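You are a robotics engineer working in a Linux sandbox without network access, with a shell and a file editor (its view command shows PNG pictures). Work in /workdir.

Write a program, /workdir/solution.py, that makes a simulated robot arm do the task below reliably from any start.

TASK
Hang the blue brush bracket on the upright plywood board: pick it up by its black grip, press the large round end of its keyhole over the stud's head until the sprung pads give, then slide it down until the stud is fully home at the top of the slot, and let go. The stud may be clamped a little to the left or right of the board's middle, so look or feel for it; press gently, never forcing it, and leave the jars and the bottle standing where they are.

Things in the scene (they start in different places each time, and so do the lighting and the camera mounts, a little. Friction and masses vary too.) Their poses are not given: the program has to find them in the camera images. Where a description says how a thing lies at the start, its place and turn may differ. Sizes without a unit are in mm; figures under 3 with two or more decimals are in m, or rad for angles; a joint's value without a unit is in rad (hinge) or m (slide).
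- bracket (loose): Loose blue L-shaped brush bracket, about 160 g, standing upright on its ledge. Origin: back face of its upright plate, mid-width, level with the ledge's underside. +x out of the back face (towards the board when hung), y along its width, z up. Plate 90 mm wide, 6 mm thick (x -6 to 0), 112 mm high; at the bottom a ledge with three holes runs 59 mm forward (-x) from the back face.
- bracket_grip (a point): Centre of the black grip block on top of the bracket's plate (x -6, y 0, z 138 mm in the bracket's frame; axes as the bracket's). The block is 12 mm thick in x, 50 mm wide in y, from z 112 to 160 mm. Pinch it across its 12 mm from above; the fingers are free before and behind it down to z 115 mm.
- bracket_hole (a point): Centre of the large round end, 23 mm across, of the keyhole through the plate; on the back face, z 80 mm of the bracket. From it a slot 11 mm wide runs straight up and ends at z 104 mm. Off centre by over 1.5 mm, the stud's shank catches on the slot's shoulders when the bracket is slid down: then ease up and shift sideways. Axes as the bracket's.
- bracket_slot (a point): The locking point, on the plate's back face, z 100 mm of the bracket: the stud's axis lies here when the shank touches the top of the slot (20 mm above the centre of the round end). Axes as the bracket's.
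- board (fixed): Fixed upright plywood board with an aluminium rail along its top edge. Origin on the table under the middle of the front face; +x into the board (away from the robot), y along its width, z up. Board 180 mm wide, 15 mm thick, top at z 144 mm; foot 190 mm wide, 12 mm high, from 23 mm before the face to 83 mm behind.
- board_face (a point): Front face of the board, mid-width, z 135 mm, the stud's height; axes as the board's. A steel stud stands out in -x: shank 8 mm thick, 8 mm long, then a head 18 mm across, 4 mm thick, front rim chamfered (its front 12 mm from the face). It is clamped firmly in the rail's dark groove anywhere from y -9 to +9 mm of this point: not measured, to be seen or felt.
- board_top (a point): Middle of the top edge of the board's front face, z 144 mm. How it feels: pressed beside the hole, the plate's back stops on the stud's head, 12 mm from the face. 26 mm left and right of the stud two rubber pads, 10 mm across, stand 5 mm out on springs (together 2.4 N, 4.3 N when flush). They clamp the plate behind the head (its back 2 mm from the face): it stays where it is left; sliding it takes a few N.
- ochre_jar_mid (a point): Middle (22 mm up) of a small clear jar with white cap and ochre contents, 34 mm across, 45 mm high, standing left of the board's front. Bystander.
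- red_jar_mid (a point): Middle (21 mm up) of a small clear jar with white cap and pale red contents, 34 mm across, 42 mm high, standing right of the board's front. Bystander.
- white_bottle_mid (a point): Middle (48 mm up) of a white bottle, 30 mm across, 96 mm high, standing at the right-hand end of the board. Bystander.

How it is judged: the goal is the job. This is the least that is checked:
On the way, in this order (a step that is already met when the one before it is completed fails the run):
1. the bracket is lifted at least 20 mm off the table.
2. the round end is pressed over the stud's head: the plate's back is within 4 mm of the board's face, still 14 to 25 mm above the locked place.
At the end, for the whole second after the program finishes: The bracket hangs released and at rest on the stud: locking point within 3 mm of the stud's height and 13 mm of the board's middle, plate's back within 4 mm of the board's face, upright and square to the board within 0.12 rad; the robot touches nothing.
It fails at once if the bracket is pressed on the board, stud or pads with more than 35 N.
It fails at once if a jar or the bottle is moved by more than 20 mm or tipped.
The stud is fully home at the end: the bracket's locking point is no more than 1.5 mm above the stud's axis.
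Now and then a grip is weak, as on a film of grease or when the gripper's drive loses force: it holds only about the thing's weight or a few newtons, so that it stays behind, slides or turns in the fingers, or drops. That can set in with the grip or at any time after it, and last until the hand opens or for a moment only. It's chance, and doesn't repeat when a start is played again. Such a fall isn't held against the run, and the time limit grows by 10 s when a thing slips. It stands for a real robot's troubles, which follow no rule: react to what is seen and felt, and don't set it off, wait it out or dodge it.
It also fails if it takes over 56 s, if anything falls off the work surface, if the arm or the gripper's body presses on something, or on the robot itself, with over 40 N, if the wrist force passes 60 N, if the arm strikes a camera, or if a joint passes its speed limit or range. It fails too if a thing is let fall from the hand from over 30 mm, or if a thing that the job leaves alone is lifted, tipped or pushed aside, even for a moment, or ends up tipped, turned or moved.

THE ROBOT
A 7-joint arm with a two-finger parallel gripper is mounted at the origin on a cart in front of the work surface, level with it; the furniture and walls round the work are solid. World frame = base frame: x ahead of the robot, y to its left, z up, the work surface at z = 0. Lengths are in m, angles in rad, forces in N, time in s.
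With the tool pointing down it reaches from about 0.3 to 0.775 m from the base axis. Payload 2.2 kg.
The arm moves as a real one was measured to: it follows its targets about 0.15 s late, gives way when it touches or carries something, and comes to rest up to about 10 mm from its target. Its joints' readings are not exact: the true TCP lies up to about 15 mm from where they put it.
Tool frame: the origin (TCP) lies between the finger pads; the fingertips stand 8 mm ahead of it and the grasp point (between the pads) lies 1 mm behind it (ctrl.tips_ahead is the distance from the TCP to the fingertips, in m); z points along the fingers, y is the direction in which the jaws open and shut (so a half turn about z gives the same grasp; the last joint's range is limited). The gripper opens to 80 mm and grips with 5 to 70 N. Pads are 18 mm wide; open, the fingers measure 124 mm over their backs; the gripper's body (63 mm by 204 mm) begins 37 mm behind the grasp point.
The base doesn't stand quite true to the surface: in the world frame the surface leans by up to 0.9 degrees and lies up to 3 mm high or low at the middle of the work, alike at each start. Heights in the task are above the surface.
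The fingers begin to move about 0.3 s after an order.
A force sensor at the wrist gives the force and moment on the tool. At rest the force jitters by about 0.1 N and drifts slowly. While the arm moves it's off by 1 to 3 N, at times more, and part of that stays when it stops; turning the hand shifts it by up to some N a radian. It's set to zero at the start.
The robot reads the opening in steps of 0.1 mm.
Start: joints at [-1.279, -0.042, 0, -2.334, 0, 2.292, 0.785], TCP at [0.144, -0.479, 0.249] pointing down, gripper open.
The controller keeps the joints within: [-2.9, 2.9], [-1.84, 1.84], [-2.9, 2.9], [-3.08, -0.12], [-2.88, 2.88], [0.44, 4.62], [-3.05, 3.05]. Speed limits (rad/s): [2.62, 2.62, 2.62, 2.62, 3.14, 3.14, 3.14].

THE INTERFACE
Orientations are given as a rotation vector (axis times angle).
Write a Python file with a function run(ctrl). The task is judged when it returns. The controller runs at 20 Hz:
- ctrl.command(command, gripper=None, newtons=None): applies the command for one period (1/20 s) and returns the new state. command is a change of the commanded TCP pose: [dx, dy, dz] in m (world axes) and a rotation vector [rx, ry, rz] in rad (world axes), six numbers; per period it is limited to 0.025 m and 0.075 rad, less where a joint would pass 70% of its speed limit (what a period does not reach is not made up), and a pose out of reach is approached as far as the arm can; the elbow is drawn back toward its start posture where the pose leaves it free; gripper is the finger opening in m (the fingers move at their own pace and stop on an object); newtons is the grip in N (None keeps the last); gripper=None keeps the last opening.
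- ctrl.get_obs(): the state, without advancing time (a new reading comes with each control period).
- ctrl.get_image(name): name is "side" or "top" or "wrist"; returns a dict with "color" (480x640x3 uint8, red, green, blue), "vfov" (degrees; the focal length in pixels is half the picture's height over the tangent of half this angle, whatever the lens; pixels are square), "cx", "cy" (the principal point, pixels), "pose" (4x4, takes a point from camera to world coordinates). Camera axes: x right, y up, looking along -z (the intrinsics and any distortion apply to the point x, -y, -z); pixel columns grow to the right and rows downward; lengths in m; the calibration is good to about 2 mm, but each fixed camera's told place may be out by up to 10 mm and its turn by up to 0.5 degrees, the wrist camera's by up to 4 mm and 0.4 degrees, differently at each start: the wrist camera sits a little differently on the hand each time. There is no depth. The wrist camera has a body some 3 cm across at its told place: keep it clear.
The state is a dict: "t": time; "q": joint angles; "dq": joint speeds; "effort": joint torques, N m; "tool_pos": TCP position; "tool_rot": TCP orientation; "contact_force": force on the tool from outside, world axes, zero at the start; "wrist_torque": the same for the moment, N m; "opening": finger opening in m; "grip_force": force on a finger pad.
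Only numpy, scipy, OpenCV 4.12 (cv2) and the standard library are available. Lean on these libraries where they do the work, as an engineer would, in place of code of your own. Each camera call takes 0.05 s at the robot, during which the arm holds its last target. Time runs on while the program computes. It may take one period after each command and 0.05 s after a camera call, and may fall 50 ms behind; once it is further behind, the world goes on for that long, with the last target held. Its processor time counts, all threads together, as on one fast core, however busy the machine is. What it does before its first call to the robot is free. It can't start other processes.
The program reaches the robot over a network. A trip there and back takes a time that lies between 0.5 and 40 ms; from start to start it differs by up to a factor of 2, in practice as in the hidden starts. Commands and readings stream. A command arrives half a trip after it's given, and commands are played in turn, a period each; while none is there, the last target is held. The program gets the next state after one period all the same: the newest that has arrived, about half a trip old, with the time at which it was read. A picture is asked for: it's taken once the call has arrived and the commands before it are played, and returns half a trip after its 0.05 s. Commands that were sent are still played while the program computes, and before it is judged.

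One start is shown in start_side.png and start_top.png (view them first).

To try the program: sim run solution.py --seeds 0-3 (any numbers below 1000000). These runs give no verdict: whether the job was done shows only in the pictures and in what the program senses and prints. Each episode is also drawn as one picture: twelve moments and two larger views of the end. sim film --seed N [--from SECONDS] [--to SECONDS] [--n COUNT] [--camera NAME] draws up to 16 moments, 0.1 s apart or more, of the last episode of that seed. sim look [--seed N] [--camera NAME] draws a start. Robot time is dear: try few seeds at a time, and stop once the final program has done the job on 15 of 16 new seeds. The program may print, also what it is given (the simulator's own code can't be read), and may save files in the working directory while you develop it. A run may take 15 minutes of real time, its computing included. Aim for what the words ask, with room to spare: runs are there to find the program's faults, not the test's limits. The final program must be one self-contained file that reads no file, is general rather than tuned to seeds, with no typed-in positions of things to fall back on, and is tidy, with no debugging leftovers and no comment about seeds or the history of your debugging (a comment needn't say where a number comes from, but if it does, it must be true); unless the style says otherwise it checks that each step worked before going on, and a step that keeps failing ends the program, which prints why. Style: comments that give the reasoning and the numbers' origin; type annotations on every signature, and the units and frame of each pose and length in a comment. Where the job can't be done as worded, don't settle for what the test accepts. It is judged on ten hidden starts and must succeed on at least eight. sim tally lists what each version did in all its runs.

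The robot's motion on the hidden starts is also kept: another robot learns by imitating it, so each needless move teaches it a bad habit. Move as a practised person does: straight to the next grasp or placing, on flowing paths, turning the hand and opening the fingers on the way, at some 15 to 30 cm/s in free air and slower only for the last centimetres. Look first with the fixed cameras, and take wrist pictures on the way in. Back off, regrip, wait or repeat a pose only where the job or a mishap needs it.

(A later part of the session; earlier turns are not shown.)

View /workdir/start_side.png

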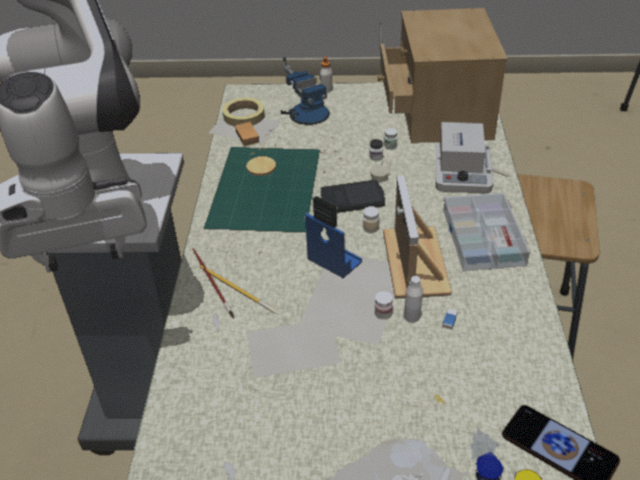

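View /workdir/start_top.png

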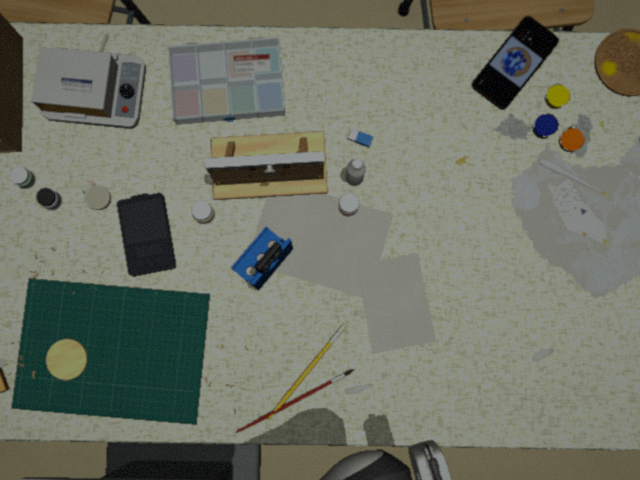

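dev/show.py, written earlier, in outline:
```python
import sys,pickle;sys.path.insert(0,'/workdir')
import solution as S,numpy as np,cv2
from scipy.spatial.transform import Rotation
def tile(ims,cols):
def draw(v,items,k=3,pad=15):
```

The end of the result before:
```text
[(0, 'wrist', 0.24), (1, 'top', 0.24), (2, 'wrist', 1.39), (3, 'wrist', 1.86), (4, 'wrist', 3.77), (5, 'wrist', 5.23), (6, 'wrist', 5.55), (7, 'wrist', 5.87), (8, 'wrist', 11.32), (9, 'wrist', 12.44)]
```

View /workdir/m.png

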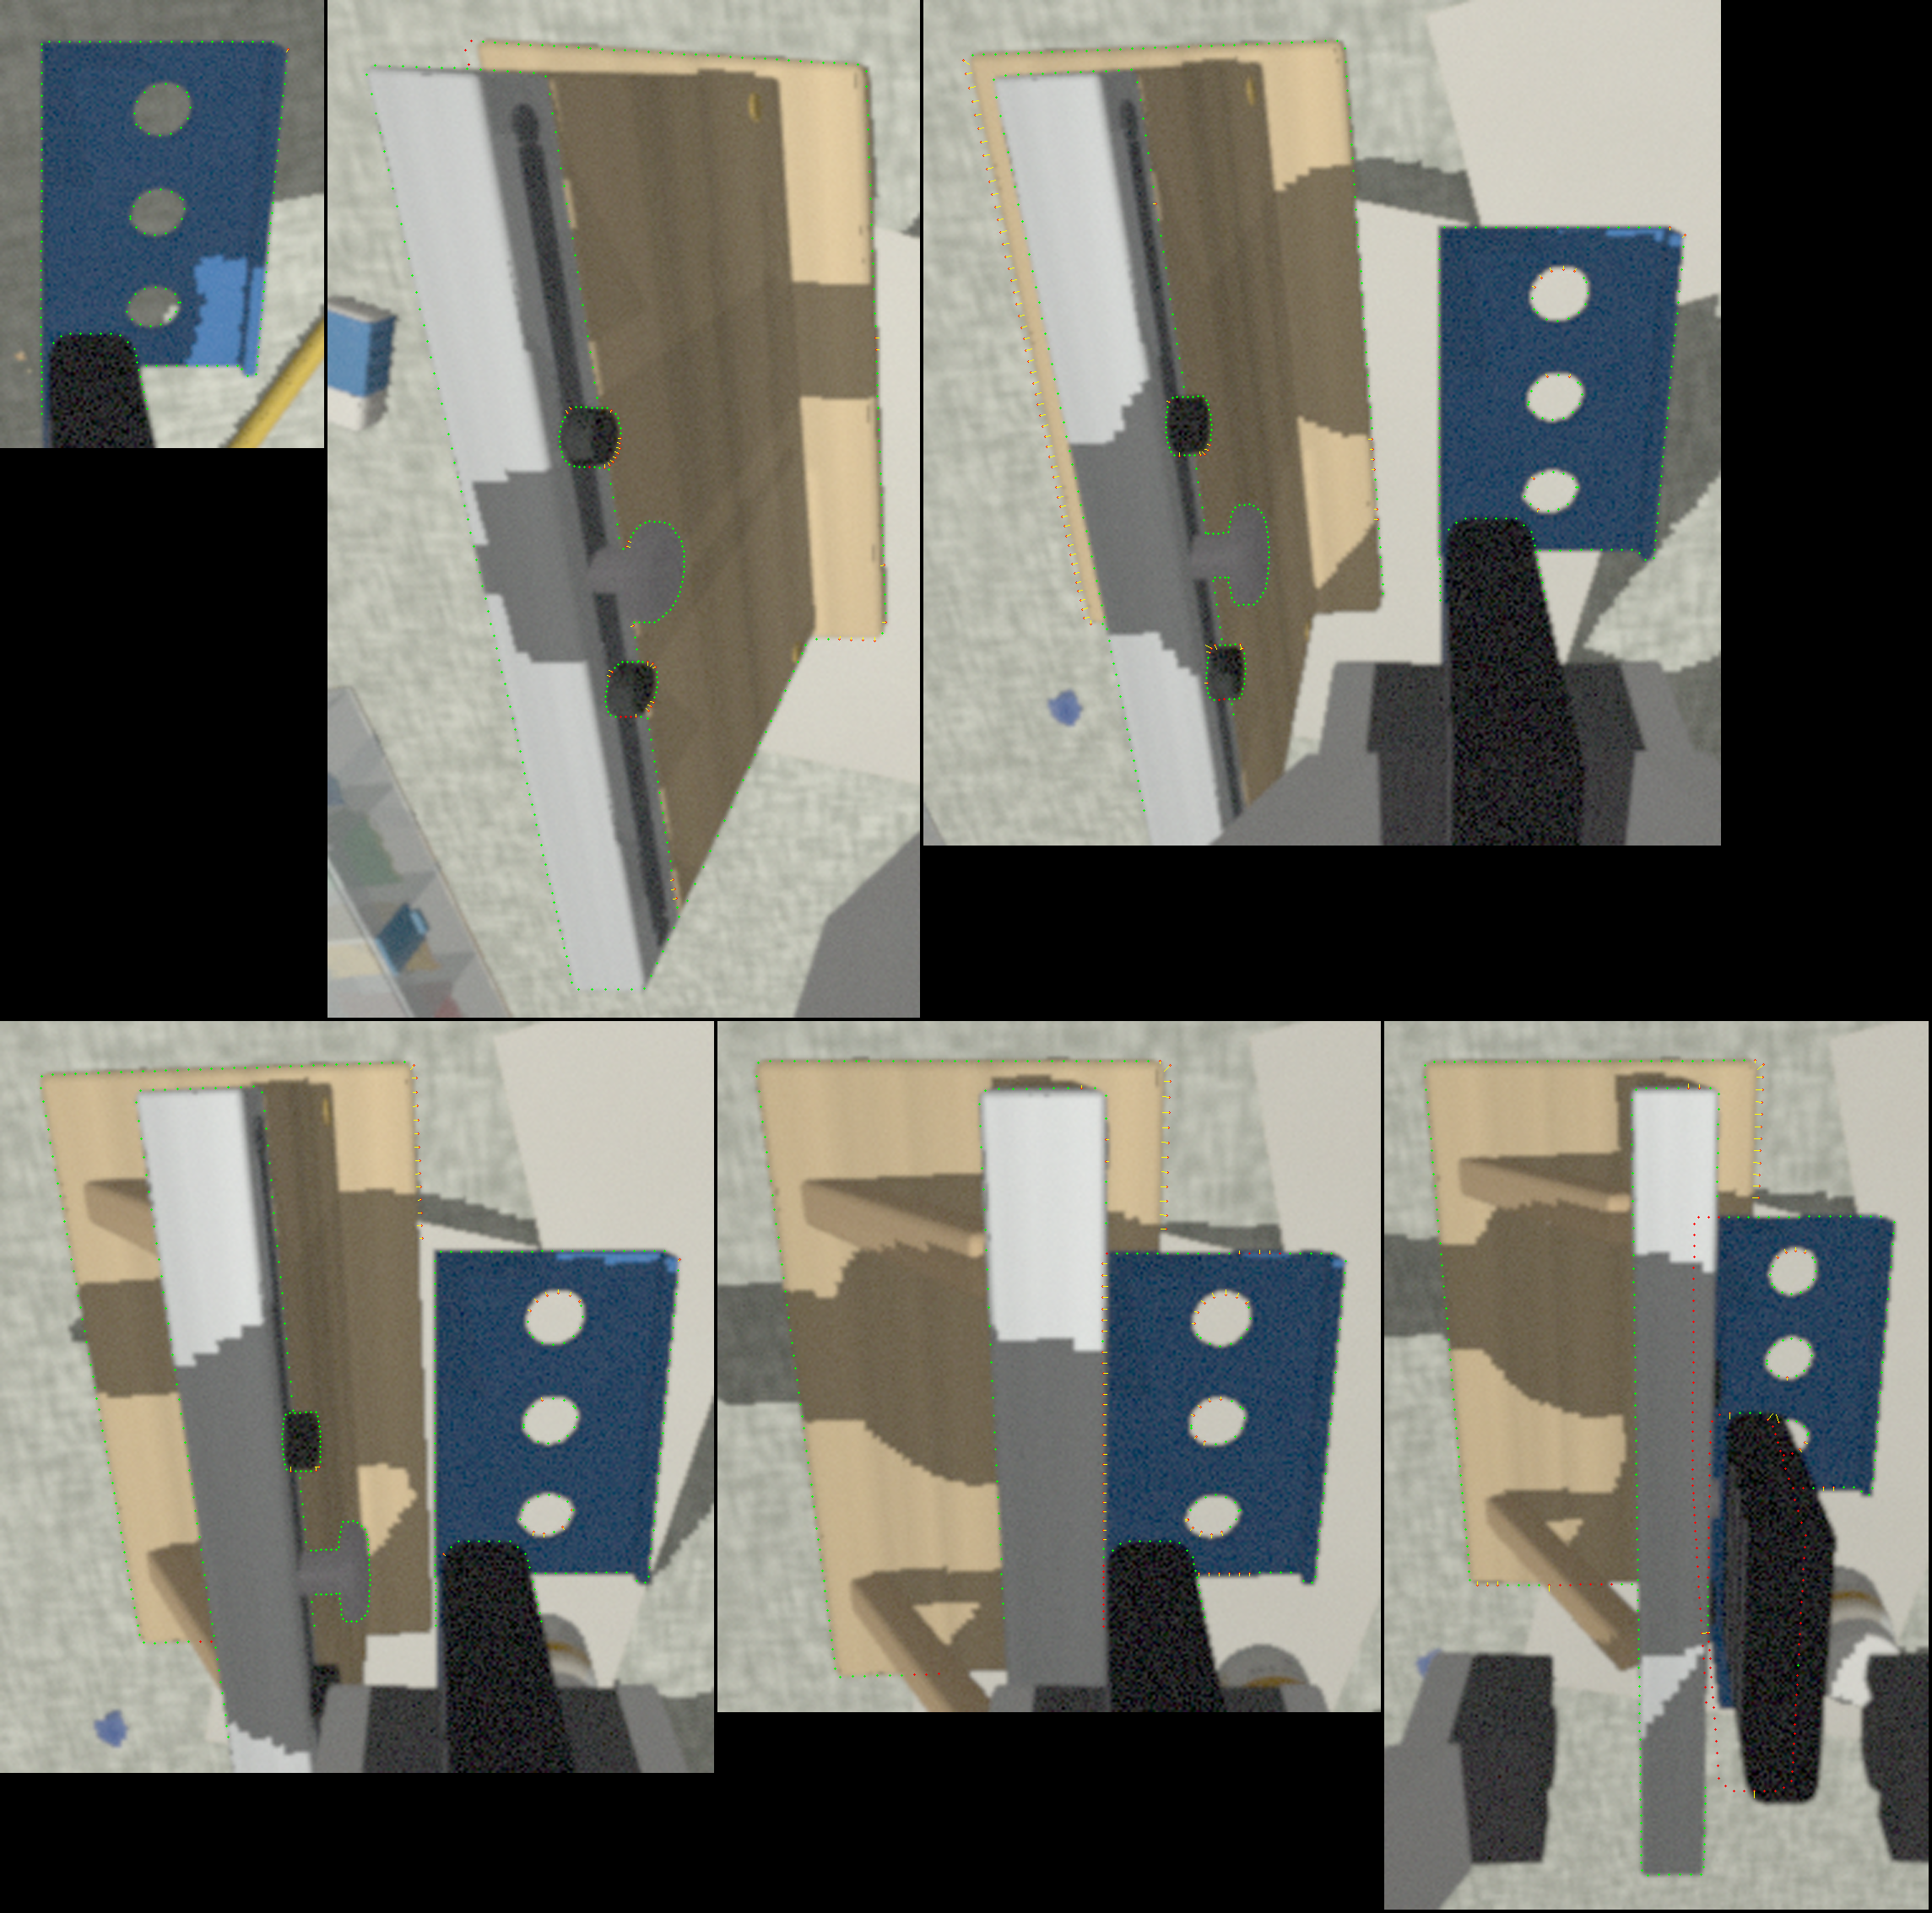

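```bash
cd /workdir; cat > dev/arm_id.py <<'E'
import sys;sys.path.insert(0,'dev')
from show import *
from scipy.optimize import least_squares
DH=[(0,.333,0),(0,0,-90),(0,.316,90),(.0825,0,90),(-.0825,.384,-90),(0,0,90),(.088,0,90)]
def kin(q):
    T=np.eye(4);F=[]
    for (a,d,al),t in zip(DH,q):
        T=T@S.pose((a,0,0),(np.radians(al),0,0))@S.pose((0,0,d),(0,0,t));F.append(T)
    return F
def jac(q,p): return np.array([np.r_[np.cross(T[:3,2],p-T[:3,3]),T[:3,2]] for T in kin(q)]).T
if __name__=='__main__':
  R=load(sys.argv[1]);C=R['cmd'];o=C[0][3];sent=S.pose(o['tool_pos'],o['tool_rot'])
  print(np.linalg.inv(kin(o['q'])[-1])@sent*1000)
  np.set_printoptions(precision=1)
  for c,g,n,o in C:
    sent=S.moved(sent,c);T=S.pose(o['tool_pos'],o['tool_rot']);e=S.difference(sent,T);J=jac(o['q'],o['tool_pos'])
    if o['t']<9.3:print('%.2f'%o['t'],T[:3,3]*1000,e[:3]*1000,'dqcmd',np.linalg.pinv(J)@e*1000,'dq',o['dq']*1000)
E
python3 dev/arm_id.py r22678042
```

```text
[[ 707.11  707.11   -0.     -0.  ]
 [-707.11  707.11   -0.     -0.  ]
 [  -0.      0.   1000.    211.2 ]
 [   0.      0.      0.   1000.  ]]
0.24 [ 143.6 -478.1  248.6] [ 1.7  1.4 -0.2] dqcmd [ 2.2 -2.1  1.9 -3.1  0.1  1.1 -8.4] dq [-0.3 -0.3  0.2  0.  -0.2 -0.4 -0.3]
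0.29 [ 143.6 -478.1  248.6] [ 5.2  4.2 -0.6] dqcmd [  6.7  -6.2   5.7  -9.4   0.3   3.2 -25.3] dq [ 0.4 -0.2  0.4  0.4  1.1  1.5 -0.4]
0.34 [ 143.8 -478.   248.6] [10.3  8.5 -1.3] dqcmd [ 13.4 -12.5  11.3 -18.9   0.7   6.5 -51.1] dq [ 0.7  0.2 18.  -5.   0.3 -0.6 -0.4]
0.39 [ 144.9 -477.4  248.3] [16.3 13.7 -1.9] dqcmd [ 21.4 -20.9  17.9 -30.9   1.2  10.9 -83.8] dq [ 23.6  -1.6  55.1 -23.5  -0.    0.6 -95.3]
0.44 [ 147.5 -475.8  247.5] [22.5 19.4 -2.2] dqcmd [  29.7  -30.9   24.8  -44.3    1.8   16.3 -118.3] dq [  70.7    0.9   95.7  -49.4    1.7   -1.5 -239.6]
0.49 [ 152.3 -472.9  246.1] [28.2 25.1 -2.1] dqcmd [  37.7  -42.1   31.6  -58.3    2.8   22.6 -146.2] dq [ 133.3   -0.1  141.9  -82.2   -1.    -1.1 -377.3]
0.54 [ 159.5 -468.4  244. ] [31.9 29.6 -1.4] dqcmd [  43.6  -52.3   36.5  -69.8    3.9   28.9 -166. ] dq [ 201.1   -7.7  187.1 -115.6    0.8   -0.6 -509.1]
0.59 [ 168.9 -462.2  241.7] [33.4 32.4 -0.4] dqcmd [  47.   -60.2   39.1  -77.7    5.4   35.  -180. ] dq [ 268.5  -38.3  228.8 -156.7   -0.    -0.1 -592.8]
0.64 [ 180.  -454.4  239.4] [33.2 33.6  0.6] dqcmd [  48.6  -64.9   39.4  -81.7    7.2   40.6 -190.5] dq [ 324.6  -77.7  259.2 -190.    -0.    -0.2 -636. ]
0.69 [ 192.2 -445.3  237.4] [31.9 33.5  1.3] dqcmd [  49.   -66.4   38.3  -82.6    9.2   45.9 -198.9] dq [ 361.9 -114.8  269.7 -213.2   -0.8    5.9 -665.3]
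0.74 [ 204.6 -435.6  235.9] [30.4 32.8  1.4] dqcmd [  49.1  -65.    36.3  -80.9   11.6   49.8 -205.6] dq [ 379.2 -142.5  264.1 -231.2   -0.5   42.2 -696.9]
0.79 [ 216.6 -425.7  234.9] [29.2 31.9  1.2] dqcmd [  49.4  -61.3   34.3  -77.2   14.    51.9 -210.5] dq [ 384.  -159.   248.4 -238.3    1.1   67.4 -732.5]
0.84 [ 228.  -416.   234.1] [28.6 31.1  0.7] dqcmd [  50.3  -56.    32.8  -72.1   16.6   52.8 -213.6] dq [ 382.5 -160.3  229.2 -234.6   -0.5   86.3 -761.7]
0.89 [ 238.6 -406.4  233.3] [28.8 30.4  0.1] dqcmd [  51.8  -49.9   31.8  -66.2   19.2   52.8 -215.2] dq [ 377.9 -151.2  216.4 -224.6    0.9   98.2 -784.2]
0.94 [ 248.9 -397.   232.5] [29.4 30.  -0.5] dqcmd [  53.6  -43.3   31.5  -59.7   21.3   52.2 -215.5] dq [ 376.9 -127.9  206.1 -203.9   15.4  106.8 -802.1]
0.99 [ 259.  -387.7  231.6] [30.2 29.6 -0.9] dqcmd [  55.1  -36.8   31.7  -53.    22.6   51.  -210. ] dq [ 381.3 -101.5  202.9 -178.1   30.1  114.3 -811.5]
1.04 [ 269.1 -378.5  230.6] [30.9 29.4 -1.2] dqcmd [  55.8  -30.5   32.6  -46.2   23.4   49.3 -196.3] dq [ 389.2  -67.1  201.3 -145.5   37.   115.3 -806.8]
1.09 [ 279.4 -369.3  229.4] [31.5 29.2 -1.4] dqcmd [  55.8  -24.5   34.   -39.6   23.6   47.5 -175.7] dq [ 395.4  -30.7  201.9 -113.6   41.1  116.4 -763.5]
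1.14 [ 289.9 -360.1  228.2] [31.9 29.  -1.5] dqcmd [  55.   -18.8   35.6  -33.1   23.5   45.4 -150. ] dq [ 398.3    0.6  205.7  -79.8   38.6  115.2 -674.3]
1.19 [ 300.4 -350.9  227. ] [32.3 28.7 -1.8] dqcmd [  53.4  -12.7   37.5  -26.3   23.2   43.4 -117.5] dq [ 396.1    1.7  210.8  -64.8   33.8  107.6 -558.5]
1.24 [ 310.9 -341.4  226.2] [32.8 28.2 -2.3] dqcmd [ 51.4  -5.2  39.6 -18.9  22.8  41.7 -79.1] dq [ 394.5    1.9  217.5  -47.6   27.7   96.7 -420.3]
1.29 [ 321.2 -331.9  225.7] [33.4 27.6 -3.2] dqcmd [ 49.1   3.6  41.5 -11.   21.9  40.2 -41.4] dq [ 385.3    1.2  225.3  -28.7   22.4   87.5 -245. ]
1.34 [ 331.4 -322.2  225.5] [34.2 26.9 -4.3] dqcmd [46.9 13.8 43.2 -2.4 20.6 39.  -8.5] dq [376.    1.4 233.4 -12.3  13.   78.  -50.8]
1.39 [ 341.4 -312.6  225.4] [34.7 25.9 -5.7] dqcmd [44.2 24.6 44.1  6.6 18.6 37.7 19. ] dq [363.6  16.  239.9  -1.3  17.   87.5  -0.6]
1.51 [ 363.5 -290.3  223.9] [22.5 11.5 -5.4] dqcmd [21.5 34.3 24.4 19.5 10.6 26.9 34.7] dq [314.4  78.5 205.9  11.9   0.2 110.5 223.6]
1.56 [ 370.3 -282.9  222.7] [23.8 10.8 -4.4] dqcmd [20.5 36.3 27.1 23.9 -0.8 28.2 56.2] dq [217.7  75.8 117.1  12.7   2.6  79.9 172. ]
1.61 [ 375.1 -278.1  221.7] [26.8 12.3 -3.5] dqcmd [22.8 39.1 31.9 29.4 -8.  27.3 74.6] dq [166.1  91.4  81.   43.    1.2  76.7 183.1]
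1.66 [ 380.  -274.2  221. ] [29.2 14.3 -3. ] dqcmd [ 25.3  41.4  35.8  34.  -13.7  24.3  88. ] dq [168.8 113.4  95.   81.2  -1.2  92.4 258.7]
1.71 [ 386.1 -269.8  220.6] [29.7 15.  -3.2] dqcmd [ 25.9  44.   37.1  36.9 -19.6  21.6  95.8] dq [203.9 133.1 122.9 119.4  -0.4  77.5 337.4]
1.76 [ 393.3 -264.3  220.4] [28.2 13.9 -4.9] dqcmd [ 24.   48.2  35.3  37.4 -26.7  22.8  98.9] dq [241.3 147.6 139.1 146.6   1.3  51.9 398.3]
1.81 [ 401.  -257.9  220.3] [25.2 10.9 -8. ] dqcmd [ 19.6  54.2  30.6  35.2 -35.2  28.4  98.1] dq [265.6 155.8 134.2 159.5  -3.1  33.9 427.5]
1.86 [ 408.5 -251.5  219.9] [ 20.9   6.4 -12.2] dqcmd [ 13.7  60.9  23.8  30.7 -43.5  37.4  93.5] dq [267.7 166.1 107.6 150.5 -51.2  40.8 438.7]
1.98 [ 421.2 -240.3  215.9] [ 10.   -4.  -13.4] dqcmd [  0.7  53.6   5.3  19.5 -42.9  39.2  59.7] dq [ 185.3  214.8    0.8   73.3 -134.7  113.8  338.8]
2.02 [ 423.8 -238.2  212.8] [  7.2  -7.8 -15.1] dqcmd [ -3.4  53.8  -0.5  13.5 -44.5  49.2  51.6] dq [  80.2  197.2   -2.    49.9 -103.1  103.2  209.1]
2.08 [ 425.1 -237.8  209.5] [  6.3  -9.3 -15.2] dqcmd [ -4.5  52.7  -2.9  11.4 -46.1  53.4  50.2] dq [   8.5  195.2    1.1   26.  -112.8  140.7  165.6]
2.12 [ 425.7 -238.6  205.8] [  6.  -10.1 -14.3] dqcmd [ -4.6  50.5  -4.5  11.1 -47.4  53.8  50.9] dq [   0.5  204.4  -35.5   -1.2 -126.1  196.1  136.4]
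2.17 [ 425.8 -240.1  201.8] [  6.1 -10.2 -12.9] dqcmd [ -3.8  47.5  -5.3  11.4 -48.4  52.7  53.1] dq [   0.2  215.4  -62.5   -2.8 -132.9  212.3  124. ]
2.23 [ 425.7 -242.1  197.8] [  6.5  -8.5 -12.6] dqcmd [ -1.4  45.5  -4.5   9.9 -48.1  53.5  54. ] dq [   0.5  208.3  -80.6   -0.6 -133.1  215.2  121.5]
2.27 [ 425.6 -244.3  194. ] [  6.9  -5.8 -13.8] dqcmd [  1.7  45.6  -2.8   6.9 -47.   55.9  52.8] dq [  17.1  194.6  -95.2    1.9 -134.1  209.7  124. ]
2.33 [ 425.6 -246.2  190.5] [  7.1  -3.3 -17.3] dqcmd [  4.3  51.   -1.7   2.9 -47.6  63.5  51.8] dq [  41.6  181.3  -99.4   -0.3 -125.7  203.7  119.2]
2.38 [ 425.8 -247.4  187. ] [  6.9  -1.8 -21.3] dqcmd [  6.   57.9  -1.7  -0.8 -49.9  72.6  52.2] dq [  71.7  187.   -92.5    2.4 -112.   193.4  112.4]
2.42 [ 426.4 -247.7  183.1] [  6.3  -1.3 -25.1] dqcmd [  6.8  64.9  -3.1  -4.2 -53.1  82.5  53.3] dq [  98.8  217.6  -86.1   -0.8 -112.3  209.2  119.1]
2.48 [ 427.1 -247.4  178.2] [  5.5  -1.5 -28.2] dqcmd [  7.1  70.6  -5.4  -6.9 -56.5  91.1  54.2] dq [ 116.5  262.5  -90.6  -15.2 -128.7  255.6  132.3]
2.52 [ 427.8 -246.6  172.1] [  4.8  -2.1 -28.9] dqcmd [  7.3  72.2  -8.1  -7.5 -58.4  94.4  53.9] dq [ 124.1  308.3 -101.8  -38.8 -147.9  314.   142.7]
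2.58 [ 428.1 -245.9  164.9] [  4.4  -2.8 -27.4] dqcmd [  7.7  69.3 -10.7  -6.2 -58.4  92.1  52.5] dq [ 124.9  348.4 -117.3  -53.  -165.   362.7  145.5]
2.62 [ 428.  -245.3  156.9] [  4.2  -3.5 -23.3] dqcmd [  8.3  60.8 -12.6  -4.3 -55.9  84.3  49.8] dq [ 118.8  371.5 -132.9  -49.  -168.5  384.   136.1]
2.67 [ 427.9 -245.   148.8] [  4.   -3.9 -18. ] dqcmd [  9.   48.4 -13.7  -3.3 -52.1  74.4  46.7] dq [ 111.3  370.  -139.   -31.2 -158.3  369.6  118. ]
2.73 [ 427.8 -245.1  141.4] [  3.9  -3.9 -11.4] dqcmd [  9.6  32.  -13.6  -3.7 -46.9  62.3  43. ] dq [ 103.1  336.2 -139.7   -5.6 -134.3  328.7   92.3]
2.77 [ 427.9 -245.6  135.4] [ 3.6 -3.5 -4. ] dqcmd [  9.9  12.6 -12.2  -5.3 -40.2  47.2  38.7] dq [  96.1  270.1 -131.9   -0.  -103.9  282.8   66.9]
2.83 [ 428.1 -246.2  130.9] [ 3.1 -2.8  3.2] dqcmd [  9.9  -6.8  -9.8  -7.5 -33.1  30.9  34.3] dq [  88.5  180.2 -120.1    0.5  -69.9  219.4   41.6]
2.88 [ 428.3 -246.8  128.5] [ 2.6 -1.8  9. ] dqcmd [  9.7 -23.1  -7.2  -9.8 -26.8  16.1  30.6] dq [  83.3   76.7 -101.6   -0.2  -31.2  130.8   15.3]
2.92 [ 428.7 -247.3  128.1] [ 1.8 -0.7 12.5] dqcmd [  9.3 -33.9  -4.9 -12.1 -22.1   5.3  27.9] dq [ 78.9 -14.3 -79.8   5.7   0.9  54.    0.7]
2.98 [ 429.4 -247.7  129.1] [ 0.4  0.3 14. ] dqcmd [  8.6 -40.4  -3.4 -14.9 -18.5  -1.9  25.6] dq [ 73.1 -42.4 -56.3  19.5  -1.2  -4.2  -1.1]
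3.02 [ 430.4 -247.9  130.8] [-1.4  1.2 14.1] dqcmd [  7.4 -43.8  -2.5 -18.1 -15.   -7.1  23.3] dq [ 74.3 -83.7 -47.3   5.6  -0.9   1.3   0. ]
3.08 [ 431.5 -248.   133.2] [-3.7  1.9 12.8] dqcmd [  5.8 -43.9  -2.  -20.7 -11.3 -12.   20.9] dq [  73.7 -113.2  -44.3    0.9    0.1    3.5   -1. ]
3.12 [ 432.7 -248.2  136.1] [-6.3  2.8 10.3] dqcmd [  4.  -41.4  -1.8 -23.   -7.4 -16.9  18.3] dq [  73.  -120.8  -45.8   -1.4   -0.5   -0.4   -1.1]
3.17 [ 433.6 -248.4  138.8] [-9.   3.7  7.1] dqcmd [  2.2 -37.3  -1.6 -24.8  -3.3 -21.9  15.6] dq [  69.1 -118.   -50.4  -22.8   -0.1   -0.4    0.1]
3.23 [ 433.7 -248.4  140.8] [-11.    4.4   4. ] dqcmd [  0.7 -32.2  -1.2 -25.    1.1 -26.8  12.7] dq [  62.6 -103.9  -54.3  -57.7   -6.6   -2.9   -0. ]
3.27 [ 432.7 -248.   141.6] [-11.6   4.6   2. ] dqcmd [ -0.6 -27.1  -0.5 -22.5   5.7 -31.    9.6] dq [ 56.8 -79.9 -58.2 -82.3  -1.6 -25.4   0.4]
3.33 [ 431.1 -247.4  141.5] [-10.9   4.4   1.1] dqcmd [ -1.6 -22.4   0.4 -17.9  10.4 -34.1   6.4] dq [ 50.4 -66.7 -54.  -70.5  -2.  -10.6 -14.8]
3.38 [ 429.7 -247.1  141.5] [-9.8  4.3  2.9] dqcmd [ -2.7 -23.7   2.4 -12.9  17.6 -42.    1.3] dq [ 43.8 -44.4 -60.3 -53.1   1.2 -29.8   1. ]
3.42 [ 428.6 -247.1  141.5] [-8.4  4.3  7.2] dqcmd [ -3.5 -31.5   5.2  -8.8  25.5 -52.8  -4.5] dq [ 38.7 -29.3 -56.4 -26.5   7.  -39.5   0.3]
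3.48 [ 427.7 -247.2  141.6] [-7.1  4.3 14.1] dqcmd [ -4.1 -46.8   8.1  -6.8  32.7 -66.3 -11. ] dq [ 38.3 -21.  -50.6  -2.3  41.7 -77.6   0.3]
3.52 [ 426.9 -247.1  141.8] [-6.2  4.3 21.8] dqcmd [ -4.8 -64.3  10.9  -5.5  39.4 -81.  -18.2] dq [  37.8  -41.7  -45.5   -0.5   61.2 -123.2   -0.5]
3.58 [ 425.8 -246.9  142.6] [-5.   4.1 29.1] dqcmd [ -5.5 -80.5  13.2  -4.   45.4 -93.3 -25.6] dq [  36.8  -87.7  -39.    -0.3   70.5 -197.     0.4]
3.62 [ 424.9 -246.6  144.8] [-3.9  3.9 35.4] dqcmd [  -5.8  -93.9   14.8   -2.    50.8 -104.1  -33.1] dq [  39.3 -169.2  -31.5   18.9   84.9 -237.9    1.2]
3.67 [ 424.9 -246.7  149.4] [-3.7  4.1 39.5] dqcmd [  -5.8 -102.7   15.2   -0.4   55.  -112.4  -40.4] dq [  45.8 -258.4  -25.9   58.6   97.8 -317.3   -0.2]
3.73 [ 425.4 -247.1  156.4] [-4.1  4.5 40.7] dqcmd [  -5.3 -105.2   14.3    0.4   57.3 -115.8  -46.5] dq [  50.3 -339.9  -23.    90.5  115.3 -400.3  -28.8]
3.77 [ 426.3 -247.6  165.3] [-5.   5.1 38.9] dqcmd [  -4.3 -100.7   12.1    0.5   57.2 -113.   -50.1] dq [  55.7 -402.7  -24.8  107.   130.1 -463.8  -60.7]
3.88 [ 427.4 -247.9  187.2] [-6.   5.7 22.6] dqcmd [ -1.3 -62.5   5.1  -2.   45.2 -76.9 -45.1] dq [  58.8 -429.6  -31.6   71.8  125.9 -459.6  -87.3]
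3.93 [ 427.  -247.5  195.8] [-4.7  3.6 15.1] dqcmd [ -1.7 -39.    1.4   5.3  42.  -63.9 -35.9] dq [  47.4 -360.1  -24.     4.6   91.8 -336.9  -64.1]
3.98 [ 426.1 -246.7  202. ] [-2.4 -0.9 10.3] dqcmd [ -4.  -16.8  -3.   18.2  38.3 -56.4 -15.8] dq [  46.1 -267.1  -26.3   -1.4   78.4 -283.5  -57.7]
4.03 [ 425.2 -246.   206.2] [ 0.6 -7.5  6.7] dqcmd [ -8.    6.5  -8.   35.7  30.  -50.6  19. ] dq [  39.7 -165.4  -43.2    2.    75.7 -183.6    1.9]
4.08 [ 424.5 -246.3  208.5] [  4.  -15.1   4. ] dqcmd [-13.   30.1 -12.8  56.4  20.  -48.1  64. ] dq [  22.5  -59.6  -71.8   30.4   74.9 -103.9    0.7]
4.13 [ 424.1 -248.3  209.8] [  7.1 -21.4   2.1] dqcmd [-16.8  50.3 -16.2  75.8  10.2 -48.6 119.5] dq [   0.3   17.5 -123.4   88.5   56.7  -60.5  120.8]
4.18 [ 423.9 -252.4  211.1] [ 10.2 -25.5   0.3] dqcmd [-18.3  68.  -17.7  92.8   3.  -50.8 169.9] dq [  -1.2   65.2 -182.5  156.     4.6  -46.1  375.1]
4.23 [ 424.2 -258.3  212.5] [ 12.7 -27.7  -1.8] dqcmd [-17.7  82.7 -18.2 106.1  -1.7 -53.5 207.7] dq [  -0.9  142.7 -220.3  251.2   -0.6  -48.7  615.1]
4.28 [ 425.3 -265.5  213.8] [ 14.4 -28.5  -3.8] dqcmd [-15.3  93.2 -18.6 115.3  -5.2 -56.1 234.9] dq [  -1.8  229.5 -232.7  335.2   -0.3  -60.6  807.4]
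4.33 [ 427.1 -273.4  214.4] [ 15.4 -28.5  -5.2] dqcmd [-11.8  99.3 -19.4 121.   -7.5 -58.7 253.6] dq [  -1.2  308.1 -227.   402.7    0.9  -73.5  945.2]
4.38 [ 429.5 -281.5  214.3] [ 15.8 -28.2  -5.9] dqcmd [ -7.7 101.5 -21.  124.1  -8.6 -61.3 266. ] dq [  -0.3  371.6 -211.4  449.8   -1.2  -82.3 1044. ]
4.43 [ 432.3 -289.5  213.5] [ 15.7 -27.9  -5.8] dqcmd [ -3.5 100.7 -23.2 125.5  -8.6 -64.1 273.7] dq [  -0.4  415.1 -195.1  479.6   -0.2  -90.2 1113.2]
4.48 [ 435.3 -297.5  212.1] [ 15.4 -27.5  -5.1] dqcmd [  0.6  97.9 -25.8 125.8  -7.6 -66.9 278.1] dq [   0.2  435.6 -184.   496.    -1.1  -97.9 1159.3]
4.53 [ 438.4 -305.3  210.5] [ 14.9 -27.   -4.1] dqcmd [  4.5  94.1 -28.5 125.5  -5.8 -69.5 280.3] dq [  -1.1  442.2 -172.9  504.7   -0.2 -109.4 1188.1]
4.58 [ 441.4 -313.1  208.8] [ 14.5 -26.5  -3.1] dqcmd [  8.1  90.1 -30.9 124.8  -3.3 -71.9 281.1] dq [  -1.2  434.1 -167.7  509.2   -0.3 -122.  1205.4]
4.63 [ 444.3 -320.9  207.4] [ 14.  -25.8  -2.2] dqcmd [ 11.2  86.6 -33.  124.   -0.3 -73.8 281.2] dq [  -0.9  417.4 -166.3  510.    -0.4 -136.5 1216.8]
4.68 [ 447.  -328.6  206.1] [ 13.8 -25.1  -1.6] dqcmd [ 14.1  83.6 -34.5 123.2   3.2 -75.2 280.8] dq [  -0.2  398.  -162.5  508.2   -0.5 -149.7 1223. ]
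4.73 [ 449.6 -336.2  205.2] [ 13.6 -24.2  -1.2] dqcmd [ 16.6  81.5 -35.7 122.5   7.  -76.1 280.3] dq [  -0.3  379.8 -160.3  500.9   -0.3 -158.6 1227.8]
4.78 [ 451.9 -343.8  204.5] [ 13.7 -23.1  -1. ] dqcmd [ 18.8  80.  -36.4 121.9  11.2 -76.7 279.7] dq [   0.5  361.3 -158.4  494.     0.4 -167.3 1231.3]
4.83 [ 454.  -351.2  204. ] [ 13.8 -22.1  -1. ] dqcmd [ 20.7  78.9 -36.8 121.3  15.6 -77.  278.9] dq [  11.9  346.8 -162.4  484.8    1.2 -172.3 1236.5]
4.88 [ 456.1 -358.3  203.5] [ 13.9 -21.   -1.1] dqcmd [ 22.2  77.9 -37.  120.5  20.  -77.1 278.1] dq [  29.2  337.2 -170.6  477.7   25.1 -173.3 1235.6]
4.93 [ 458.3 -365.   203.1] [ 13.7 -19.5  -1.1] dqcmd [ 23.2  75.7 -36.4 117.7  23.2 -76.2 272.7] dq [  45.4  329.9 -177.3  470.    57.7 -175.4 1228.4]
4.98 [ 460.4 -371.3  202.6] [ 13.3 -17.5  -1.1] dqcmd [ 23.6  71.8 -34.9 112.6  25.2 -74.4 261.3] dq [  59.2  323.6 -181.   459.5   80.4 -174.8 1220.1]
5.03 [ 462.6 -377.2  202. ] [ 15.1 -15.5  -1. ] dqcmd [ 24.9  72.1 -31.8 113.8  26.2 -74.6 247. ] dq [  65.5  313.7 -177.3  445.9   90.9 -170.8 1183.6]
5.08 [ 464.8 -382.5  201.4] [ 19.  -12.9  -0.8] dqcmd [ 27.3  75.4 -27.  119.8  26.3 -76.4 231.3] dq [  69.3  299.5 -163.   419.6   95.5 -163.1 1119.8]
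5.13 [ 467.2 -387.1  200.7] [24.5 -9.7 -0.4] dqcmd [ 30.1  80.6 -20.2 129.2  25.1 -79.5 209.5] dq [  74.2  292.8 -138.8  417.6   96.2 -161.7 1049.1]
5.18 [ 470.5 -390.9  200.2] [30.  -6.7 -0.1] dqcmd [ 32.1  86.3 -12.6 139.3  22.6 -82.7 181.5] dq [  83.8  301.3 -100.3  444.7   93.3 -170.5  968.6]
5.23 [ 475.4 -393.7  200. ] [34.2 -4.5 -0. ] dqcmd [ 32.3  91.4  -5.9 148.1  19.4 -85.7 151.6] dq [ 100.1  319.6  -48.8  493.3   81.3 -181.8  860.2]
5.35 [ 493.3 -395.5  200.4] [24.5 -1.7  0.3] dqcmd [ 21.7  63.5  -1.4 105.    8.7 -60.1  81.9] dq [ 166.3  357.6    3.5  560.8   39.2 -204.2  538.1]
5.40 [ 501.1 -394.9  200.1] [23.6 -1.5  1.1] dqcmd [ 19.6  58.1   0.2  97.5   4.6 -51.3  63.2] dq [ 146.   303.7   -2.4  441.5   15.1 -162.5  386.5]
5.45 [ 507.5 -394.3  199.3] [23.7 -1.8  2.1] dqcmd [ 18.   56.4   1.4  97.5   3.  -49.7  51.1] dq [128.8 257.1   1.1 359.   -0.9 -67.7 305.7]
5.50 [ 513.6 -393.8  198.9] [23.3 -2.   3. ] dqcmd [ 16.1  55.4   2.3  98.7   2.  -52.1  40.9] dq [123.  228.8   1.7 330.9   1.1 -30.4 217.3]
5.55 [ 519.7 -393.3  198.8] [21.4 -2.5  3.2] dqcmd [ 13.2  52.8   2.7  95.9   1.1 -53.2  29.8] dq [121.4 213.1   0.6 332.9  -0.5 -44.5 168.5]
5.67 [ 532.8 -392.3  200. ] [11.8 -3.7  2.2] dqcmd [  5.9  39.4  -0.1  73.9  -1.  -52.3  14.4] dq [ 90.  176.4   1.  301.8  -0.7 -83.1  64.2]
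5.72 [ 536.7 -392.1  200.3] [ 6.2 -4.5  1.4] dqcmd [  1.1  30.3  -1.   58.   -3.1 -48.3   1.2] dq [ 54.  139.1  -1.4 224.6   0.  -82.3  34.1]
5.77 [ 539.3 -392.3  200.3] [ 3.2 -4.8  1.1] dqcmd [ -1.1  24.5  -1.3  47.9  -5.3 -44.3  -7.2] dq [ 27.1 120.1   1.2 193.1   0.5 -87.2  -1.4]
5.82 [ 540.8 -392.8  200.1] [ 1.1 -4.6  1.1] dqcmd [ -2.1  18.7  -1.4  38.4  -7.7 -39.7 -13.3] dq [ -0.8  90.2  -0.6 134.3   0.4 -75.6   1.3]
5.87 [ 541.3 -393.3  199.6] [ 0.  -4.   1.6] dqcmd [ -2.   13.9  -1.3  31.4 -10.4 -35.7 -18.2] dq [ -1.3  62.2  -6.   78.8   0.4 -53.2   0.4]
5.97 [ 541.4 -393.6  198.4] [ 0.6 -3.7  3. ] dqcmd [ -0.   12.9  -1.6  33.7 -14.8 -38.7 -19.7] dq [  1.7  11.3  -0.5   2.8   0.4 -10.4 -29.2]
6.03 [ 541.3 -393.5  198.2] [ 1.7 -3.9  4. ] dqcmd [  1.5  14.   -1.8  38.1 -17.9 -41.2 -20.8] dq [  0.    1.5  -0.3  -1.   -0.4 -12.8 -26.2]
6.08 [ 541.2 -393.5  198.3] [ 3.3 -4.1  4.4] dqcmd [  3.1  17.5  -2.   44.6 -20.5 -44.  -20.6] dq [  1.    0.9   0.6  19.3  -7.7 -38.8 -46.1]
6.12 [ 541.2 -393.6  198.7] [ 5.  -4.2  4.3] dqcmd [  4.8  21.7  -2.   51.1 -22.5 -45.9 -19.5] dq [ -0.9   2.8   0.1  42.3 -27.9 -49.  -51.9]
6.17 [ 541.5 -394.   199.5] [ 6.9 -4.   3.7] dqcmd [  6.6  26.9  -1.8  57.9 -23.5 -47.8 -17.3] dq [  0.9  12.    0.2  70.5 -38.9 -59.2 -49.9]
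6.22 [ 542.1 -394.5  200.5] [ 8.6 -3.6  2.7] dqcmd [  8.2  31.9  -1.3  63.2 -23.3 -48.7 -14.6] dq [  9.2  26.8   0.1  98.4 -46.5 -67.4 -44.6]
6.28 [ 543.1 -394.8  201.4] [ 9.9 -3.1  1.5] dqcmd [  9.2  36.2  -0.8  67.  -22.2 -48.7 -11.8] dq [ 22.6  48.3  -0.6 124.7 -45.5 -73.6 -30.1]
6.33 [ 544.7 -395.   202.1] [10.6 -2.9  0.3] dqcmd [  9.4  39.5  -0.4  69.2 -20.6 -48.2  -9.6] dq [ 32.9  71.5   5.7 144.8 -42.1 -73.2 -13.2]
6.38 [ 546.7 -394.8  202.4] [10.  -3.  -0.6] dqcmd [  8.6  39.8  -0.5  67.5 -18.8 -46.5  -8.7] dq [ 39.5  93.8  10.  159.7 -35.4 -69.4   1.2]
6.42 [ 549.  -394.4  202.3] [ 8.6 -3.4 -1. ] dqcmd [  7.1  37.9  -1.1  63.2 -17.1 -44.2  -8.4] dq [ 44.5 113.8  12.4 168.3 -27.2 -62.5  -1.5]
6.47 [ 551.3 -394.   201.7] [ 6.4 -4.1 -0.8] dqcmd [  5.1  33.6  -2.   56.9 -15.5 -41.7  -8.2] dq [ 42.2 121.9   9.3 159.4 -18.6 -51.    0.5]
6.53 [ 553.3 -393.7  200.8] [ 4.  -4.8  0.1] dqcmd [  3.   27.4  -3.1  49.1 -14.  -39.3  -8. ] dq [ 32.5 119.2   1.6 139.  -12.2 -39.5  -0.5]
6.58 [ 554.8 -393.8  199.8] [ 1.7 -5.1  1.5] dqcmd [  1.3  19.9  -3.9  40.4 -12.6 -36.9  -7.9] dq [ 15.9 104.8   0.2 110.8  -9.4 -27.8   0.3]
6.62 [ 555.6 -394.1  198.7] [-0.1 -4.9  3.2] dqcmd [  0.2  12.2  -4.4  32.  -11.6 -34.7  -7.8] dq [ -1.9  79.4  -3.7  77.9  -5.  -17.6   0.1]
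6.67 [ 556.  -394.5  197.9] [-1.6 -4.6  4.8] dqcmd [ -0.4   5.1  -4.6  24.5 -10.8 -32.8  -7.5] dq [  0.   43.8   0.5  44.9  -4.4 -11.6  -0.3]
6.72 [ 556.2 -394.7  197.6] [-2.7 -4.3  6. ] dqcmd [ -0.9  -0.3  -4.8  18.7 -10.2 -31.1  -7.2] dq [-0.2  7.5 -0.  10.8 -0.  -9.1 -0.4]
6.78 [ 556.2 -394.8  197.7] [-3.5 -4.1  6.7] dqcmd [ -1.3  -4.   -5.   14.2  -9.6 -29.3  -7. ] dq [ -1.4   1.8  -6.3  15.8  -0.9 -10.7  -0.1]
6.83 [ 556.1 -395.2  198. ] [-4.2 -3.7  6.9] dqcmd [ -1.5  -7.2  -4.9   9.6  -9.1 -27.6  -6.8] dq [-7.5  1.5 -7.1 15.8 -0.4 -6.5 -0.8]
6.88 [ 555.9 -395.7  198.2] [-4.8 -2.9  7.2] dqcmd [ -1.4 -10.4  -4.6   4.9  -8.6 -26.   -6.6] dq [-12.5  -0.4  -6.7  11.6   0.6   0.3   0.6]
6.92 [ 555.6 -396.4  198.4] [-5.2 -1.8  7.4] dqcmd [ -1.  -13.6  -4.1   0.4  -8.2 -24.6  -6.3] dq [-17.7   0.3  -2.7   2.5  -1.1   0.2  -1.5]
6.97 [ 555.3 -396.9  198.4] [-5.4 -0.7  7.8] dqcmd [ -0.3 -16.9  -3.6  -3.9  -8.  -23.3  -5.9] dq [-17.7   0.9  -0.9  -0.2   0.8  -0.8  -0.6]
7.03 [ 555.  -397.4  198.4] [-5.6  0.5  8.3] dqcmd [  0.4 -20.1  -3.1  -8.   -7.9 -21.9  -5.5] dq [-13.   -0.6  -1.5   0.5   0.9   1.2  -0.5]
7.08 [ 554.8 -397.6  198.5] [-5.8  1.5  8.7] dqcmd [  1.  -23.3  -2.6 -12.1  -7.7 -20.6  -5.1] dq [-6.6 -0.2 -1.4  1.6  1.4 -1.2 -1. ]
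7.12 [ 554.7 -397.7  198.5] [-6.2  2.3  9.1] dqcmd [  1.4 -26.4  -2.3 -16.2  -7.4 -19.3  -4.8] dq [ 0.4 -3.6  1.6  0.8 -0.6 -0.3 -0.5]
7.17 [ 554.7 -397.7  198.8] [-6.7  3.   9.2] dqcmd [  1.5 -29.1  -2.1 -20.3  -7.1 -17.7  -4.5] dq [  0.7 -11.2  -0.9   0.4  -0.7  -9.1  -0.2]
7.22 [ 554.7 -397.7  199.2] [-7.1  3.7  9.1] dqcmd [  1.7 -31.4  -1.9 -24.4  -6.8 -15.6  -4.1] dq [  1.4 -17.8   1.5   0.3   0.1 -15.8  -0.3]
7.28 [ 554.6 -397.7  199.8] [-7.6  4.3  8.6] dqcmd [  1.8 -33.   -1.7 -28.4  -6.5 -13.   -3.8] dq [ -1.4 -24.4  -0.4  -3.1   0.1 -18.2   0.5]
7.33 [ 554.5 -397.5  200.4] [-7.9  4.8  7.9] dqcmd [  1.9 -33.9  -1.5 -31.8  -6.1 -10.3  -3.5] dq [ -0.2 -32.8   0.5 -22.6  -0.2  -8.9   0.2]
7.38 [ 554.2 -397.3  200.9] [-7.9  5.2  7.2] dqcmd [  2.  -33.8  -1.2 -33.8  -5.8  -8.   -3.2] dq [  0.9 -41.   -0.8 -41.7   0.3  -0.   -0.7]
7.42 [ 553.6 -397.   201.3] [-7.6  5.3  6.6] dqcmd [  2.2 -32.9  -1.  -34.   -5.5  -6.1  -2.9] dq [  0.3 -43.7   0.7 -57.5   1.3  -0.1  -0.6]
7.47 [ 552.9 -396.5  201.4] [-7.   5.2  6.2] dqcmd [  2.3 -31.3  -0.8 -32.8  -5.2  -4.2  -2.6] dq [ -0.4 -43.6  -0.9 -65.8   1.   -0.1   0.1]
7.53 [ 552.2 -396.   201.2] [-6.   4.8  6.1] dqcmd [  2.4 -29.4  -0.6 -30.5  -4.9  -2.4  -2.2] dq [ -0.6 -37.5   1.7 -64.3  -1.2  -0.1  -0.4]
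7.58 [ 551.5 -395.4  201. ] [-4.9  4.4  6.2] dqcmd [  2.5 -27.4  -0.4 -27.6  -4.5  -0.5  -1.9] dq [ -0.2 -30.4   1.  -58.7   0.6  -0.3   0.2]
7.62 [ 550.9 -394.9  200.8] [-3.7  3.8  6.4] dqcmd [  2.6 -25.2  -0.2 -24.   -4.3   1.1  -1.4] dq [ -0.  -21.2   4.5 -43.1   0.2  -1.8   0.8]
7.67 [ 550.6 -394.5  200.5] [-2.4  3.2  6.7] dqcmd [  2.8 -22.9  -0.1 -20.2  -4.1   2.3  -0.8] dq [ -0.4 -10.1   6.7 -24.5  -0.5  -2.2  -1.1]
7.72 [ 550.5 -394.2  200.4] [-1.5  2.7  6.9] dqcmd [  2.9 -21.1  -0.2 -17.2  -3.9   3.3  -0.1] dq [-0.7 -2.4  6.8 -5.8  0.9  1.5 -0.6]
7.78 [ 550.7 -393.9  200.4] [-0.8  2.1  7. ] dqcmd [  2.9 -19.4  -0.3 -14.7  -3.8   4.4   0.7] dq [-0.2  0.6 10.8  0.5 -0.1 -0.3 -0.7]
7.83 [ 550.9 -393.7  200.4] [-0.1  1.6  7. ] dqcmd [  3.  -17.6  -0.5 -12.   -3.8   5.2   1.6] dq [-0.1 -1.9 11.2  1.  -1.  -1.5  0.6]
7.88 [ 551.1 -393.4  200.4] [0.6 0.9 7. ] dqcmd [  3.  -15.5  -0.8  -9.1  -3.8   6.    2.5] dq [ 0.3 -0.6 10.4 -0.6 -0.1  0.7  0.4]
7.92 [ 551.3 -393.1  200.5] [1.4 0.2 7. ] dqcmd [  3.1 -13.4  -1.1  -6.1  -3.8   6.7   3.6] dq [-0.8 -1.8  8.7  0.4  0.4  0.2 -0.7]
7.97 [ 551.4 -392.9  200.5] [ 2.1 -0.5  6.9] dqcmd [  3.1 -11.2  -1.4  -2.9  -3.8   7.3   4.6] dq [-0.8  0.4  7.3  1.5 -0.7  1.2  1.5]
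8.03 [ 551.6 -392.7  200.5] [ 2.9 -1.1  6.9] dqcmd [ 3.2 -8.9 -1.7  0.4 -3.8  7.8  5.7] dq [-1.3  1.5  4.7  4.6  0.4  0.6 -0.4]
8.07 [ 551.8 -392.7  200.6] [ 3.6 -1.7  6.8] dqcmd [ 3.4 -6.6 -1.9  3.5 -3.8  8.4  6.7] dq [ 0.5  0.2  4.1  9.2  0.4 -0.9 -0.1]
8.12 [ 552.  -392.7  200.9] [ 4.2 -2.1  6.4] dqcmd [ 3.6 -4.2 -2.1  6.2 -3.8  8.8  7.8] dq [-0.2 -0.3  2.5 18.5 -0.2  0.3  0.2]
8.18 [ 552.4 -392.9  201.4] [ 4.8 -2.4  5.7] dqcmd [ 3.8 -1.4 -2.2  8.7 -3.8  9.1  9. ] dq [ 0.3 -0.1  2.6 24.2  1.4 -0.5  0.9]
8.22 [ 552.8 -393.1  202. ] [ 5.4 -2.5  4.8] dqcmd [ 4.2  1.7 -2.3 11.3 -3.7  9.1 10.3] dq [ 0.4 -0.   1.1 24.4  0.1  0.4  0.3]
8.28 [ 553.2 -393.3  202.5] [ 5.9 -2.6  3.7] dqcmd [ 4.6  5.1 -2.4 14.  -3.7  9.  11.7] dq [ 0.7 -1.   1.6 23.6 -1.   1.  -0.1]
8.32 [ 553.6 -393.4  203. ] [ 6.5 -2.8  2.6] dqcmd [ 5.   8.7 -2.6 17.1 -3.7  8.7 13.1] dq [ 1.8  1.   3.1 19.6 -0.2 -0.5 -0.5]
8.38 [ 553.9 -393.5  203.4] [ 7.2 -3.   1.5] dqcmd [ 5.4 12.6 -2.8 20.6 -3.8  8.3 14.7] dq [ 0.2 -0.1  6.  14.6  0.   0.2 -1.4]
8.43 [ 554.3 -393.4  203.6] [ 7.8 -3.4  0.5] dqcmd [ 5.8 16.6 -3.1 24.5 -3.9  7.7 16.4] dq [ 0.2 -0.6  6.7  9.2  0.4  0.1 -0.1]
8.47 [ 554.5 -393.2  203.8] [ 8.5 -4.  -0.4] dqcmd [ 6.1 20.7 -3.5 28.9 -4.1  7.  18.1] dq [-0.7  1.7 10.6  7.4  0.   0.5  5.3]
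8.53 [ 554.9 -393.   203.8] [ 9.2 -4.6 -1.1] dqcmd [ 6.4 24.6 -3.9 33.1 -4.3  6.3 19.3] dq [-0.8 15.3 10.9 19.6 -1.1  0.5 15.2]
8.57 [ 555.4 -393.   203.6] [ 9.7 -5.2 -1.6] dqcmd [ 6.5 27.6 -4.2 36.8 -4.7  5.4 20. ] dq [ 0.2 34.9  9.9 36.4 -0.6  0.9 21.6]
8.62 [ 556.  -393.   203.1] [10.1 -5.5 -1.7] dqcmd [ 6.7 29.6 -4.5 39.7 -5.1  4.2 20.3] dq [ 0.7 54.2  6.8 53.5  1.5 -0.1 24.2]
8.68 [ 556.6 -393.3  202.4] [10.4 -5.6 -1.4] dqcmd [ 7.  30.2 -4.6 41.8 -5.5  2.6 20.3] dq [ 0.1 70.5  3.2 69.7  0.3 -0.2 24.6]
8.72 [ 557.4 -393.8  201.5] [10.6 -5.5 -0.6] dqcmd [ 7.4 29.5 -4.5 42.9 -5.9  0.8 20.1] dq [ 0.3 83.4  4.5 85.9  0.1  0.4 24.8]
8.78 [ 558.5 -394.2  200.7] [10.6 -5.1  0.3] dqcmd [ 7.8 27.9 -4.5 43.2 -6.4 -1.5 20. ] dq [-2.4 87.1  6.7 97.7  0.4  1.3 22.3]
8.82 [ 559.6 -394.7  200. ] [10.4 -4.2  1.4] dqcmd [ 8.2 24.9 -3.9 41.4 -6.2 -3.4 19.2] dq [  0.5  85.3   9.2 100.5  -0.7   0.5  19.7]
8.88 [ 560.9 -395.2  199.5] [10.2 -3.8  1.9] dqcmd [ 8.4 23.5 -3.9 40.7 -6.4 -5.2 19.1] dq [  2.5  77.6   9.7 100.5  -0.1  -0.5  20. ]
8.93 [ 562.2 -395.5  199.3] [ 9.8 -3.5  2.1] dqcmd [ 8.6 22.7 -3.9 40.3 -6.6 -7.  19. ] dq [ 4.5 53.1  6.  77.8 -3.1 -1.2 21.1]
8.97 [ 563.  -395.6  199.2] [10.  -3.4  2.2] dqcmd [ 8.8 23.5 -3.8 42.  -6.7 -8.8 18.9] dq [ 7.7 25.2  2.8 37.9  0.4  1.5 17.1]
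9.03 [ 563.6 -395.6  199.2] [10.5 -3.5  2.1] dqcmd [  9.   25.2  -3.7  44.9  -6.7 -10.5  18.9] dq [ 8.9 15.2 -0.6 25.6 -1.1 -0.4 12.7]
9.07 [ 564.  -395.6  199.2] [11.1 -3.5  2.1] dqcmd [  9.2  26.9  -3.6  47.9  -6.7 -12.3  19.1] dq [ 6.9 18.8  0.2 28.7  1.3 -0.7 10.7]
9.12 [ 564.5 -395.6  199.2] [11.5 -3.5  2.1] dqcmd [  9.5  28.5  -3.5  50.6  -6.7 -14.1  19.3] dq [ 6.9 24.7  2.8 37.6 -0.4 -1.  10.2]
9.18 [ 565.2 -395.6  199.3] [11.8 -3.6  2.1] dqcmd [  9.7  29.8  -3.4  53.   -6.7 -15.9  19.5] dq [ 8.8 29.8  2.4 44.7 -0.8 -0.8 11. ]
9.22 [ 566.  -395.6  199.3] [12.1 -3.6  2.1] dqcmd [  9.8  30.9  -3.4  55.   -6.7 -17.7  19.6] dq [10.9 33.   1.5 50.9 -0.2 -0.6 12.6]
9.28 [ 566.9 -395.7  199.3] [12.2 -3.6  2.1] dqcmd [  9.9  31.9  -3.4  56.8  -6.7 -19.4  19.7] dq [11.  35.6  3.1 54.5 -0.5 -2.4 12.2]
```

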